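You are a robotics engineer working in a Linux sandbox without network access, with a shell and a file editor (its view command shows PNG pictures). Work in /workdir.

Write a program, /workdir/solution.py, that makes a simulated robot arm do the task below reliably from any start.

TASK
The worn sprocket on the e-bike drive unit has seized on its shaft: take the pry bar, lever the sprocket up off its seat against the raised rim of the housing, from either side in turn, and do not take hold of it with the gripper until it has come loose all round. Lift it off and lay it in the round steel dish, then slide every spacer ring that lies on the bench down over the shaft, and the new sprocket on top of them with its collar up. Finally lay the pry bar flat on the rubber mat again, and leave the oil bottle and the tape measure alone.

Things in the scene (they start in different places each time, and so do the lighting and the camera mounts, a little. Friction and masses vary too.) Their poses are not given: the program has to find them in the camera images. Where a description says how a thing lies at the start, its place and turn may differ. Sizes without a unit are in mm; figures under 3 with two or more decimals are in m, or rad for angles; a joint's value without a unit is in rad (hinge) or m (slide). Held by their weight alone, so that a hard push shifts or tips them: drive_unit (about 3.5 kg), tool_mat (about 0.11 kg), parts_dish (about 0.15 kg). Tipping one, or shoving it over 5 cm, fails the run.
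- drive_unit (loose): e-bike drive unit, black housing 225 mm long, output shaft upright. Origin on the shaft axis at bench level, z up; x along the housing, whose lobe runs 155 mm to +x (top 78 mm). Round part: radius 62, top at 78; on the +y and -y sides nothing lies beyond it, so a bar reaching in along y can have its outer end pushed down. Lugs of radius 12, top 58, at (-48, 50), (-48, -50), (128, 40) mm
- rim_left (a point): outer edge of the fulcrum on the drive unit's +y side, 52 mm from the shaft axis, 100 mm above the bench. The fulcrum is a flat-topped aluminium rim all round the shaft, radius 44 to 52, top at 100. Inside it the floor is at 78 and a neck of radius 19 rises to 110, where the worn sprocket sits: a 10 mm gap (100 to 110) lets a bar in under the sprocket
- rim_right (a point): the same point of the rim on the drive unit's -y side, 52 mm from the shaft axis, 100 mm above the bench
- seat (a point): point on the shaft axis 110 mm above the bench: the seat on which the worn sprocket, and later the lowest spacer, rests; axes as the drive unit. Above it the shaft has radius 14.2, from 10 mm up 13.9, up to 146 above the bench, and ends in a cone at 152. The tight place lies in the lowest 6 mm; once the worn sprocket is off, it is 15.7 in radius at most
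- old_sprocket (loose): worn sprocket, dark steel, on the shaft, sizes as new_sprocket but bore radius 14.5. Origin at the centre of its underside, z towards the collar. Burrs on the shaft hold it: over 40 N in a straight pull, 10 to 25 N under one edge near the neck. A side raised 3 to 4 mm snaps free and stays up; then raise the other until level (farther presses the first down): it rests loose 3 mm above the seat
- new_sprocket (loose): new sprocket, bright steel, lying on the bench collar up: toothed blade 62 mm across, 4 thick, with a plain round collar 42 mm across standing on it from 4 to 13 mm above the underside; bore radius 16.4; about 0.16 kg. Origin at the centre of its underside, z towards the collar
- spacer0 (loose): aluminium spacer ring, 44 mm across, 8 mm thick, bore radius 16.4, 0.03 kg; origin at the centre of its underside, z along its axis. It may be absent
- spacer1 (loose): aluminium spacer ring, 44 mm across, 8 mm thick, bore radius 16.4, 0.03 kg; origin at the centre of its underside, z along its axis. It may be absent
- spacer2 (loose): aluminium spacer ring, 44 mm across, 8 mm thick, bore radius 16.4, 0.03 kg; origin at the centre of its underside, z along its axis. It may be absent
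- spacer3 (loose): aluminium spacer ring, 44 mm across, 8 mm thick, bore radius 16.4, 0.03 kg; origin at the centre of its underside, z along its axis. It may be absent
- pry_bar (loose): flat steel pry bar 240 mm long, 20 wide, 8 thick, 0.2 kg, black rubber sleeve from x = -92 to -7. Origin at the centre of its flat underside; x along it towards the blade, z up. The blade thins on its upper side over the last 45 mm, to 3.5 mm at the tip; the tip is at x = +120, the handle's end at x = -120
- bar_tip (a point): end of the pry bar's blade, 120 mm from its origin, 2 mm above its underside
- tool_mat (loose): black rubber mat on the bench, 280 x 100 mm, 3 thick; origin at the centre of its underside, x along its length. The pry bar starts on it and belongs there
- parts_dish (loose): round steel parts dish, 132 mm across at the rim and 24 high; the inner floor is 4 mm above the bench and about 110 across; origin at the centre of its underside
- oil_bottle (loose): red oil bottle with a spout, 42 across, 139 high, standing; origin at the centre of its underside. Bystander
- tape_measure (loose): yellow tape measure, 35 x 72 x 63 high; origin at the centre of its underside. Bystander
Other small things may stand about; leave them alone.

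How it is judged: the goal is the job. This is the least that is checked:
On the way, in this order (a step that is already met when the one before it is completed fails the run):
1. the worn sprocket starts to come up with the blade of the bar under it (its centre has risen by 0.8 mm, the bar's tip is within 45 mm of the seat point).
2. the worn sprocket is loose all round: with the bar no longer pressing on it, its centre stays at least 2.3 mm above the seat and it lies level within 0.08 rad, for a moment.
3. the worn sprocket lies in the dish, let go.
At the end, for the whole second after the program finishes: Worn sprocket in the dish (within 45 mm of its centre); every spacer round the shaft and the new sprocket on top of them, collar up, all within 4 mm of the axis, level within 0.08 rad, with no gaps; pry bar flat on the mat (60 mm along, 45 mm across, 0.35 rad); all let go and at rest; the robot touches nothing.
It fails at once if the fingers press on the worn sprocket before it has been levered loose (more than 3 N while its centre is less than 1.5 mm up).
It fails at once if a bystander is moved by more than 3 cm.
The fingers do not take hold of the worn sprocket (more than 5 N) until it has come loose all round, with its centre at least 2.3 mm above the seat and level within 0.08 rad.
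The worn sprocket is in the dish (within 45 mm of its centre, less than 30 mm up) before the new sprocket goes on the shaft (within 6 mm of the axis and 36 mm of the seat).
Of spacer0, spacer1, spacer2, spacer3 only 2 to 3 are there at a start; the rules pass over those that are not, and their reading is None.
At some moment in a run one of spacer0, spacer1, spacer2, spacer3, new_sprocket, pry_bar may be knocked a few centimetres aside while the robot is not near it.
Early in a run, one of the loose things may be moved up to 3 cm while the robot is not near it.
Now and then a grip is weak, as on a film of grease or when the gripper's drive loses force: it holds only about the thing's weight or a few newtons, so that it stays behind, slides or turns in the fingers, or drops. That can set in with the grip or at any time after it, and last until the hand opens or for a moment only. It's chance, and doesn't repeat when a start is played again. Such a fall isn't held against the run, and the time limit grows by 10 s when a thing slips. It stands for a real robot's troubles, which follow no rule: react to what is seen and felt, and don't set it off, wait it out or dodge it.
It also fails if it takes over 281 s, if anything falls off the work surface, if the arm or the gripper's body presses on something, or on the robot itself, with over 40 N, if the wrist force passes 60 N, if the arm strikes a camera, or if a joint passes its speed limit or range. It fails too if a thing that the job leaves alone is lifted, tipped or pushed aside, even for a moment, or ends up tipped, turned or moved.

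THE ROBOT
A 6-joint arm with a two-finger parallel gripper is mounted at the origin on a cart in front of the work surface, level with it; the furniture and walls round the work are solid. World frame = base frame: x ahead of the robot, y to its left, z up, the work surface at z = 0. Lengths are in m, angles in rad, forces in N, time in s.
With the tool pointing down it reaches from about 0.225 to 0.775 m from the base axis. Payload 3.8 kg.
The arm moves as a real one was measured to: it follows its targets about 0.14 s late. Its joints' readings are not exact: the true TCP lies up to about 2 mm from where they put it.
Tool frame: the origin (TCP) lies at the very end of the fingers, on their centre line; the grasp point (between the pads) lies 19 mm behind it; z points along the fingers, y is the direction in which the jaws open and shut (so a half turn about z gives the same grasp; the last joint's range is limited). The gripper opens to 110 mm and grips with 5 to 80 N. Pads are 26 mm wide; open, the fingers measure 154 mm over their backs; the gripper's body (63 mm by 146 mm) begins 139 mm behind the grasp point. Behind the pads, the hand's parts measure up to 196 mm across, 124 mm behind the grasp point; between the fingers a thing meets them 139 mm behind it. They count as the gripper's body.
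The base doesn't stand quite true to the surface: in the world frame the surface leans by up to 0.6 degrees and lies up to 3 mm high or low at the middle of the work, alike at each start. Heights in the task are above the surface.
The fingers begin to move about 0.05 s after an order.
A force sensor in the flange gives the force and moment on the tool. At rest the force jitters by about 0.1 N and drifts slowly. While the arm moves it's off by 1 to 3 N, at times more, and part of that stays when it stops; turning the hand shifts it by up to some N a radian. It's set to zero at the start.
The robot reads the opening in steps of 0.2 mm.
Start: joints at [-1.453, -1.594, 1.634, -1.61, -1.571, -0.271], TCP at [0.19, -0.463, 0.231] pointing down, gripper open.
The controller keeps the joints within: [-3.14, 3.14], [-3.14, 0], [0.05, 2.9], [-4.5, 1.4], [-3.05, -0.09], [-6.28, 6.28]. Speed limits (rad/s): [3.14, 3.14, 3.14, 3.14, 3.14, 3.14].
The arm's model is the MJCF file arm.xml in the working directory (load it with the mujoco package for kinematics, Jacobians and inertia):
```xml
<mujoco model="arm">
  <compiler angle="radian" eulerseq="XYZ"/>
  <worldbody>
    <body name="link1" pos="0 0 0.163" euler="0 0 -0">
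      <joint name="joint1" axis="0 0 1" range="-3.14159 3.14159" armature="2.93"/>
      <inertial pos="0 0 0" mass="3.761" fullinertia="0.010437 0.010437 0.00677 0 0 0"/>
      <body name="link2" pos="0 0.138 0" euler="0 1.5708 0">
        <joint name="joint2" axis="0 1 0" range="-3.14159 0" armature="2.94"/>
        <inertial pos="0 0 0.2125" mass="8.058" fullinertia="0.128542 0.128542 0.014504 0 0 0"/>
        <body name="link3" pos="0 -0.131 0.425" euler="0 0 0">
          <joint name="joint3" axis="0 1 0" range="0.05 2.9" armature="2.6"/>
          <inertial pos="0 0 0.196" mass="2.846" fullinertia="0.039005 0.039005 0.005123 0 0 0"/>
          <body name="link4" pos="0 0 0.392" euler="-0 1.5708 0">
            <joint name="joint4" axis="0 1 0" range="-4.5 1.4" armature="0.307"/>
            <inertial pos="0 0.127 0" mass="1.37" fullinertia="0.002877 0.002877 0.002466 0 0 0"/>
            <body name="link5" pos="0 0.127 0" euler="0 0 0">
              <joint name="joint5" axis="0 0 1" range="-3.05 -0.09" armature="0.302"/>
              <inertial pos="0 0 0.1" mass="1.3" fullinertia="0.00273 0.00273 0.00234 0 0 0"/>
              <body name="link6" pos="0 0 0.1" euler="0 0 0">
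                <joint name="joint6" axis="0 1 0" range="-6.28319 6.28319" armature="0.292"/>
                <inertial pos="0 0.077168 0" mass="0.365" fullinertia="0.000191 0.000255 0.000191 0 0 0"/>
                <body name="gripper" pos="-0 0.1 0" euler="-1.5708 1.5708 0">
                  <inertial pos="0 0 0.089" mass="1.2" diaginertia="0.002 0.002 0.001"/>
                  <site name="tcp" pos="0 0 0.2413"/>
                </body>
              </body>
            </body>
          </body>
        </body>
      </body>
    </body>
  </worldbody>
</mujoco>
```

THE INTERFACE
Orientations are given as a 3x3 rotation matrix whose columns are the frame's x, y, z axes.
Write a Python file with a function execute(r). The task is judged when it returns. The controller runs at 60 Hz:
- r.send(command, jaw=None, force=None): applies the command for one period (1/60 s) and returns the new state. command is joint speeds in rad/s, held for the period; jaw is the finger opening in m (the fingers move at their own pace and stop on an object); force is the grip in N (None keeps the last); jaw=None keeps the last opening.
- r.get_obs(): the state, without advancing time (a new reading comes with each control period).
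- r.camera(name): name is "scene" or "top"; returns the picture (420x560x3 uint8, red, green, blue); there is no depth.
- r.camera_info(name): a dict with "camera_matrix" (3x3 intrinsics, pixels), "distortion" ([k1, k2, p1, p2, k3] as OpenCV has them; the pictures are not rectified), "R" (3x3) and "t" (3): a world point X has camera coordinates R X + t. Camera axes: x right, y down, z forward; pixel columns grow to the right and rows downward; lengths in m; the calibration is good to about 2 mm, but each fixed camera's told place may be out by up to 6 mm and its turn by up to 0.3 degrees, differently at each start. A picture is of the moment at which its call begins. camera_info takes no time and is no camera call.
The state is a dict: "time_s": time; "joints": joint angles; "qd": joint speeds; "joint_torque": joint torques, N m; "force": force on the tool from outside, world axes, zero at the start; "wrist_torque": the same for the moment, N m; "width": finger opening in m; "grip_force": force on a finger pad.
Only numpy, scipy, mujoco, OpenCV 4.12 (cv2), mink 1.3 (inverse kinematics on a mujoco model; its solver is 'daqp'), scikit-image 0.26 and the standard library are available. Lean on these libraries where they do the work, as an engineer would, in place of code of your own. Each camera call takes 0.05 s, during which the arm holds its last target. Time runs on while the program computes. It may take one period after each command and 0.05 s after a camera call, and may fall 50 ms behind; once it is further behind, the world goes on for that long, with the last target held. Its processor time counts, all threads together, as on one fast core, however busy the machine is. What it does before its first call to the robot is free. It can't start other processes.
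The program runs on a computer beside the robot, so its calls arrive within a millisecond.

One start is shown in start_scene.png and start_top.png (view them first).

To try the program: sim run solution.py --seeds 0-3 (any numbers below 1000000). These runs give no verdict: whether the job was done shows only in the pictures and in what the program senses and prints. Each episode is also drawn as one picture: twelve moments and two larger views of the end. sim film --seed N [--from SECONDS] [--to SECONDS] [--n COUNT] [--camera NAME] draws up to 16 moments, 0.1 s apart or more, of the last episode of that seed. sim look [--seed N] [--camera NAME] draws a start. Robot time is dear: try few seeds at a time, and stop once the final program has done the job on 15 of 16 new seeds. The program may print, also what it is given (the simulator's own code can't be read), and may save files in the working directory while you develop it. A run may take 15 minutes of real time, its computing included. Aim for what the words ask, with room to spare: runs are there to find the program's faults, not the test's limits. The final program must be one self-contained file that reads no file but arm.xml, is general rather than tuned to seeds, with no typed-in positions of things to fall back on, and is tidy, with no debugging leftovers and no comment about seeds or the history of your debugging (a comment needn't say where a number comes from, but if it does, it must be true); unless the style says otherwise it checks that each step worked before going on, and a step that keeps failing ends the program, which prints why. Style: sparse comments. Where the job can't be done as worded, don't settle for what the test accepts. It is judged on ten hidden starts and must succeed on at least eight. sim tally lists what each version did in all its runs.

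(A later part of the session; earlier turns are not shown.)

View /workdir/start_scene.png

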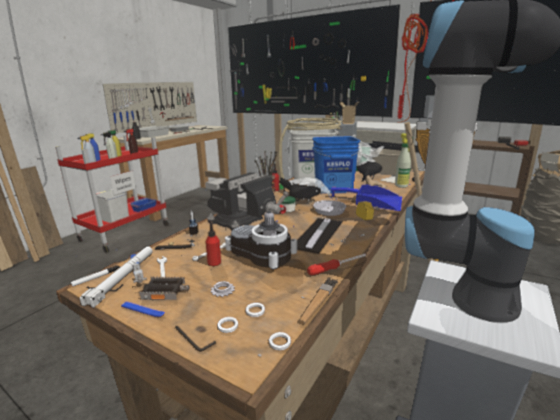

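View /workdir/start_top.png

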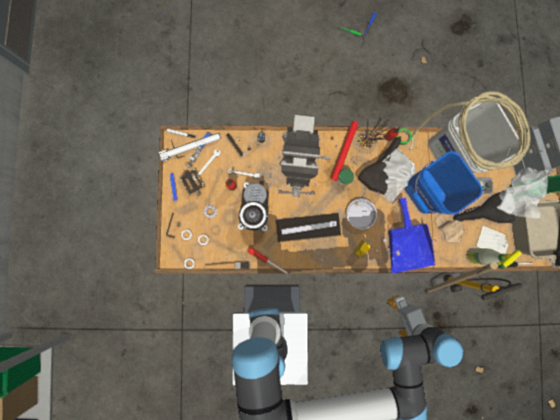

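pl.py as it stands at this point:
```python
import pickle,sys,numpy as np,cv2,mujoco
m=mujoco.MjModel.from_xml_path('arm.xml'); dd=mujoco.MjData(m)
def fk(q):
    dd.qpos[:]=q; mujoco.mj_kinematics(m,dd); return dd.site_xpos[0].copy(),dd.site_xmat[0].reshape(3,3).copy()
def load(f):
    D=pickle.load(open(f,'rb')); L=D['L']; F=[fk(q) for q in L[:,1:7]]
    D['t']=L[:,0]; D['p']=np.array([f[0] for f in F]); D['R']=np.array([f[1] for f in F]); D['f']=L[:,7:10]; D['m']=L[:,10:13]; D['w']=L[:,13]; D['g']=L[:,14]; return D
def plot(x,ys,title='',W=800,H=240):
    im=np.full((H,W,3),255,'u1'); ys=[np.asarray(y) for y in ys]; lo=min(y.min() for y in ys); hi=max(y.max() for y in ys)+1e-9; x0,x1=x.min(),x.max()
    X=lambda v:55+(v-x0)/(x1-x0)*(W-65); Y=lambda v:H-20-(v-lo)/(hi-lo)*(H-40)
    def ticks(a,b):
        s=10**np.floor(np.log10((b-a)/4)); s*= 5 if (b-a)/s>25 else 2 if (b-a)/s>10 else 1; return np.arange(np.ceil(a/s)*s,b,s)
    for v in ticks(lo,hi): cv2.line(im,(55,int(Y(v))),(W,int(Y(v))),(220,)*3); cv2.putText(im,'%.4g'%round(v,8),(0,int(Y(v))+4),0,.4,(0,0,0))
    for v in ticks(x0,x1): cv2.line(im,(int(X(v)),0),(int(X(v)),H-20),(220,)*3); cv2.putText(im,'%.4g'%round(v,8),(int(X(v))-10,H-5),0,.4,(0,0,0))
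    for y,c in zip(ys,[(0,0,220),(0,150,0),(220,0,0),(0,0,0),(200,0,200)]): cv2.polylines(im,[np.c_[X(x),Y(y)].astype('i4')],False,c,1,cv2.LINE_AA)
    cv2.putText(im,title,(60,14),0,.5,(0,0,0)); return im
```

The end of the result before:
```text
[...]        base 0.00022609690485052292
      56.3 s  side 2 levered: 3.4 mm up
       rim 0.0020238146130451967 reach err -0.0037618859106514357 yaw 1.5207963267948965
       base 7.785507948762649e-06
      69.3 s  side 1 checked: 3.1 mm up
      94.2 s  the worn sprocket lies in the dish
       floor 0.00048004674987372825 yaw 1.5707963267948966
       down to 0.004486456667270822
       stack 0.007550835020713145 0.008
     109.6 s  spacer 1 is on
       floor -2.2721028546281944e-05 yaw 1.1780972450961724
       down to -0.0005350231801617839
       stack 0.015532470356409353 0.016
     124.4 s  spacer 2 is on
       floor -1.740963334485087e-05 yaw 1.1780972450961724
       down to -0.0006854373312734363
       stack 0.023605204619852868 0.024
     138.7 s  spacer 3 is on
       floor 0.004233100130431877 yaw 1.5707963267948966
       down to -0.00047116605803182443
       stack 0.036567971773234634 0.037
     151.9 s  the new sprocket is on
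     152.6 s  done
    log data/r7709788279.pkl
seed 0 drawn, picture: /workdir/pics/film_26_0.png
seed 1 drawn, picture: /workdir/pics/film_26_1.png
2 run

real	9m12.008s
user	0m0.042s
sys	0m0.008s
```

View /workdir/pics/film_26_1.png

```bash
cd /workdir; cat > a4.py <<'E'
from pl import *
D=load(sys.argv[1]); a,b=map(float,sys.argv[2:4]); k=(D['t']>a)&(D['t']<b); t=D['t'][k]; W=900
f=D['f'][k]; M=D['m'][k]; print(len(D['I']))
A=np.vstack([plot(t,[D['p'][k,2]*1e3],'z',W),plot(t,(D['p'][k,:2]*1e3).T,'xy',W),plot(t,[D['w'][k]*1e3,D['g'][k]],'w,g',W)])
B=np.vstack([plot(t,(f-f[len(f)//2]).T,'F',W),plot(t,(M-M[len(f)//2]).T,'M',W),plot(t,[np.arcsin(D['R'][k,2,0])],'tilt',W)])
I=[i for tt,n,i in D['I'] if n=='top' and tt>a][:1]+[i for tt,n,i in D['I'] if n=='scene' and tt>a][:1]
if len(I)==2: C=np.hstack([cv2.resize(I[0][120:280,140:440],(900,480),interpolation=cv2.INTER_CUBIC),cv2.resize(I[1][190:350,120:420],(900,480),interpolation=cv2.INTER_CUBIC)])[...,::-1]; cv2.imwrite('data/t.png',np.vstack([np.hstack([A,B]),C]))
else: cv2.imwrite('data/t.png',np.hstack([A,B]))
E
python a4.py data/r7633134168.pkl 110 116; ls -l --time-style=full-iso data/r7*.pkl pics/film_26* dev.py
```

View /workdir/data/t.png

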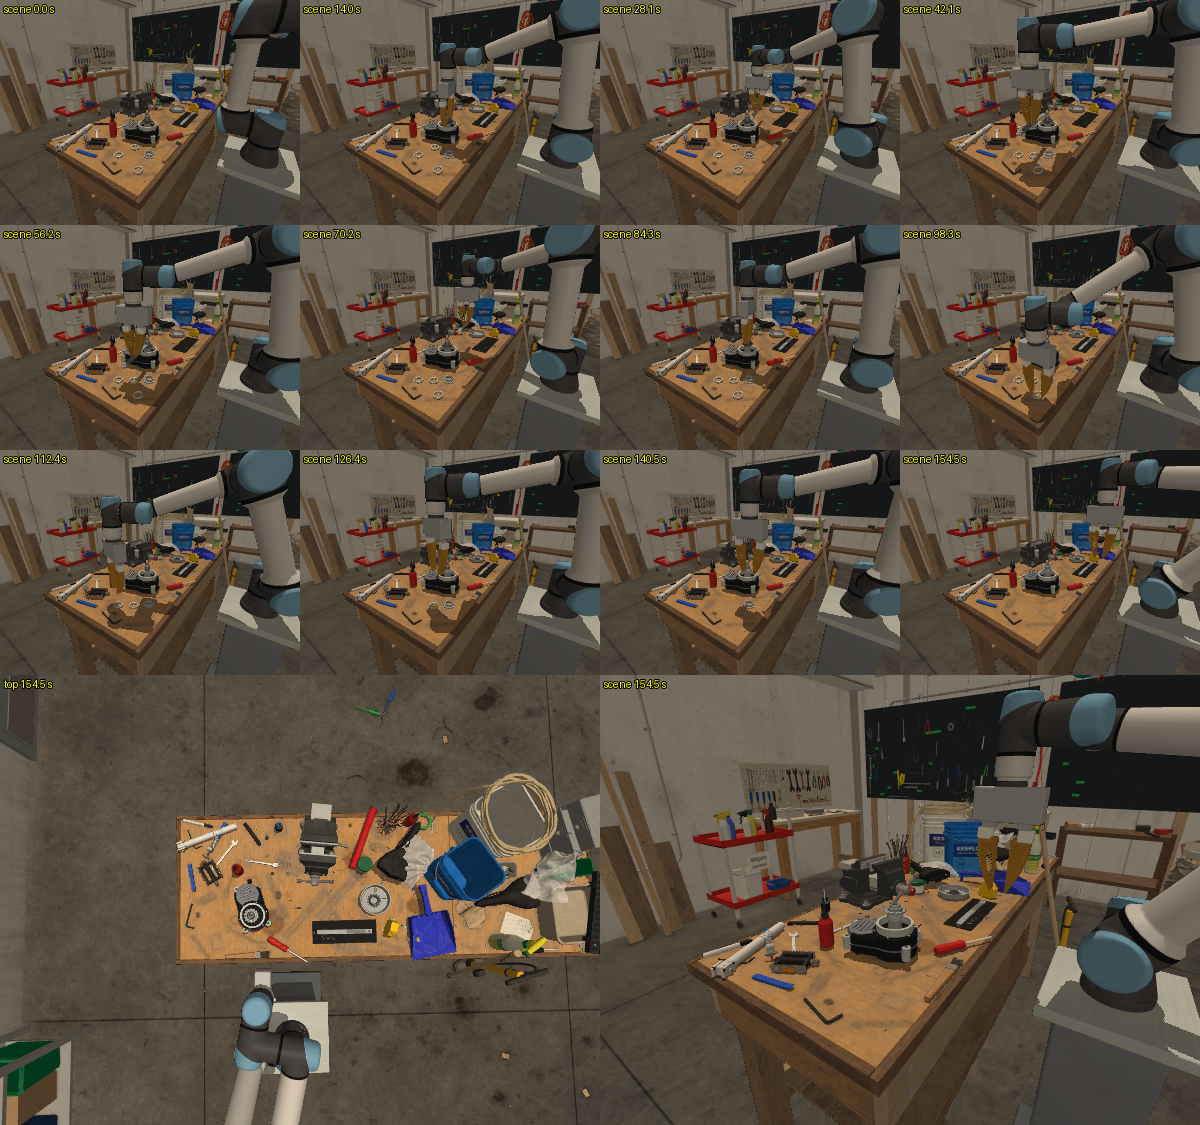

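```text
56
-rw-r--r-- 1 agent agent 40462391 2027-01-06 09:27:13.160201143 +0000 data/r7633134168.pkl
-rw-r--r-- 1 agent agent 34928103 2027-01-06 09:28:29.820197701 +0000 data/r7709788279.pkl
-rw-r--r-- 1 agent agent    50546 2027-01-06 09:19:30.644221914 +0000 dev.py
-rw-r--r-- 1 agent agent  1104375 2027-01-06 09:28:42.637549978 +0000 pics/film_26_0.png
-rw-r--r-- 1 agent agent  1134453 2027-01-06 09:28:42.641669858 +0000 pics/film_26_1.png
```

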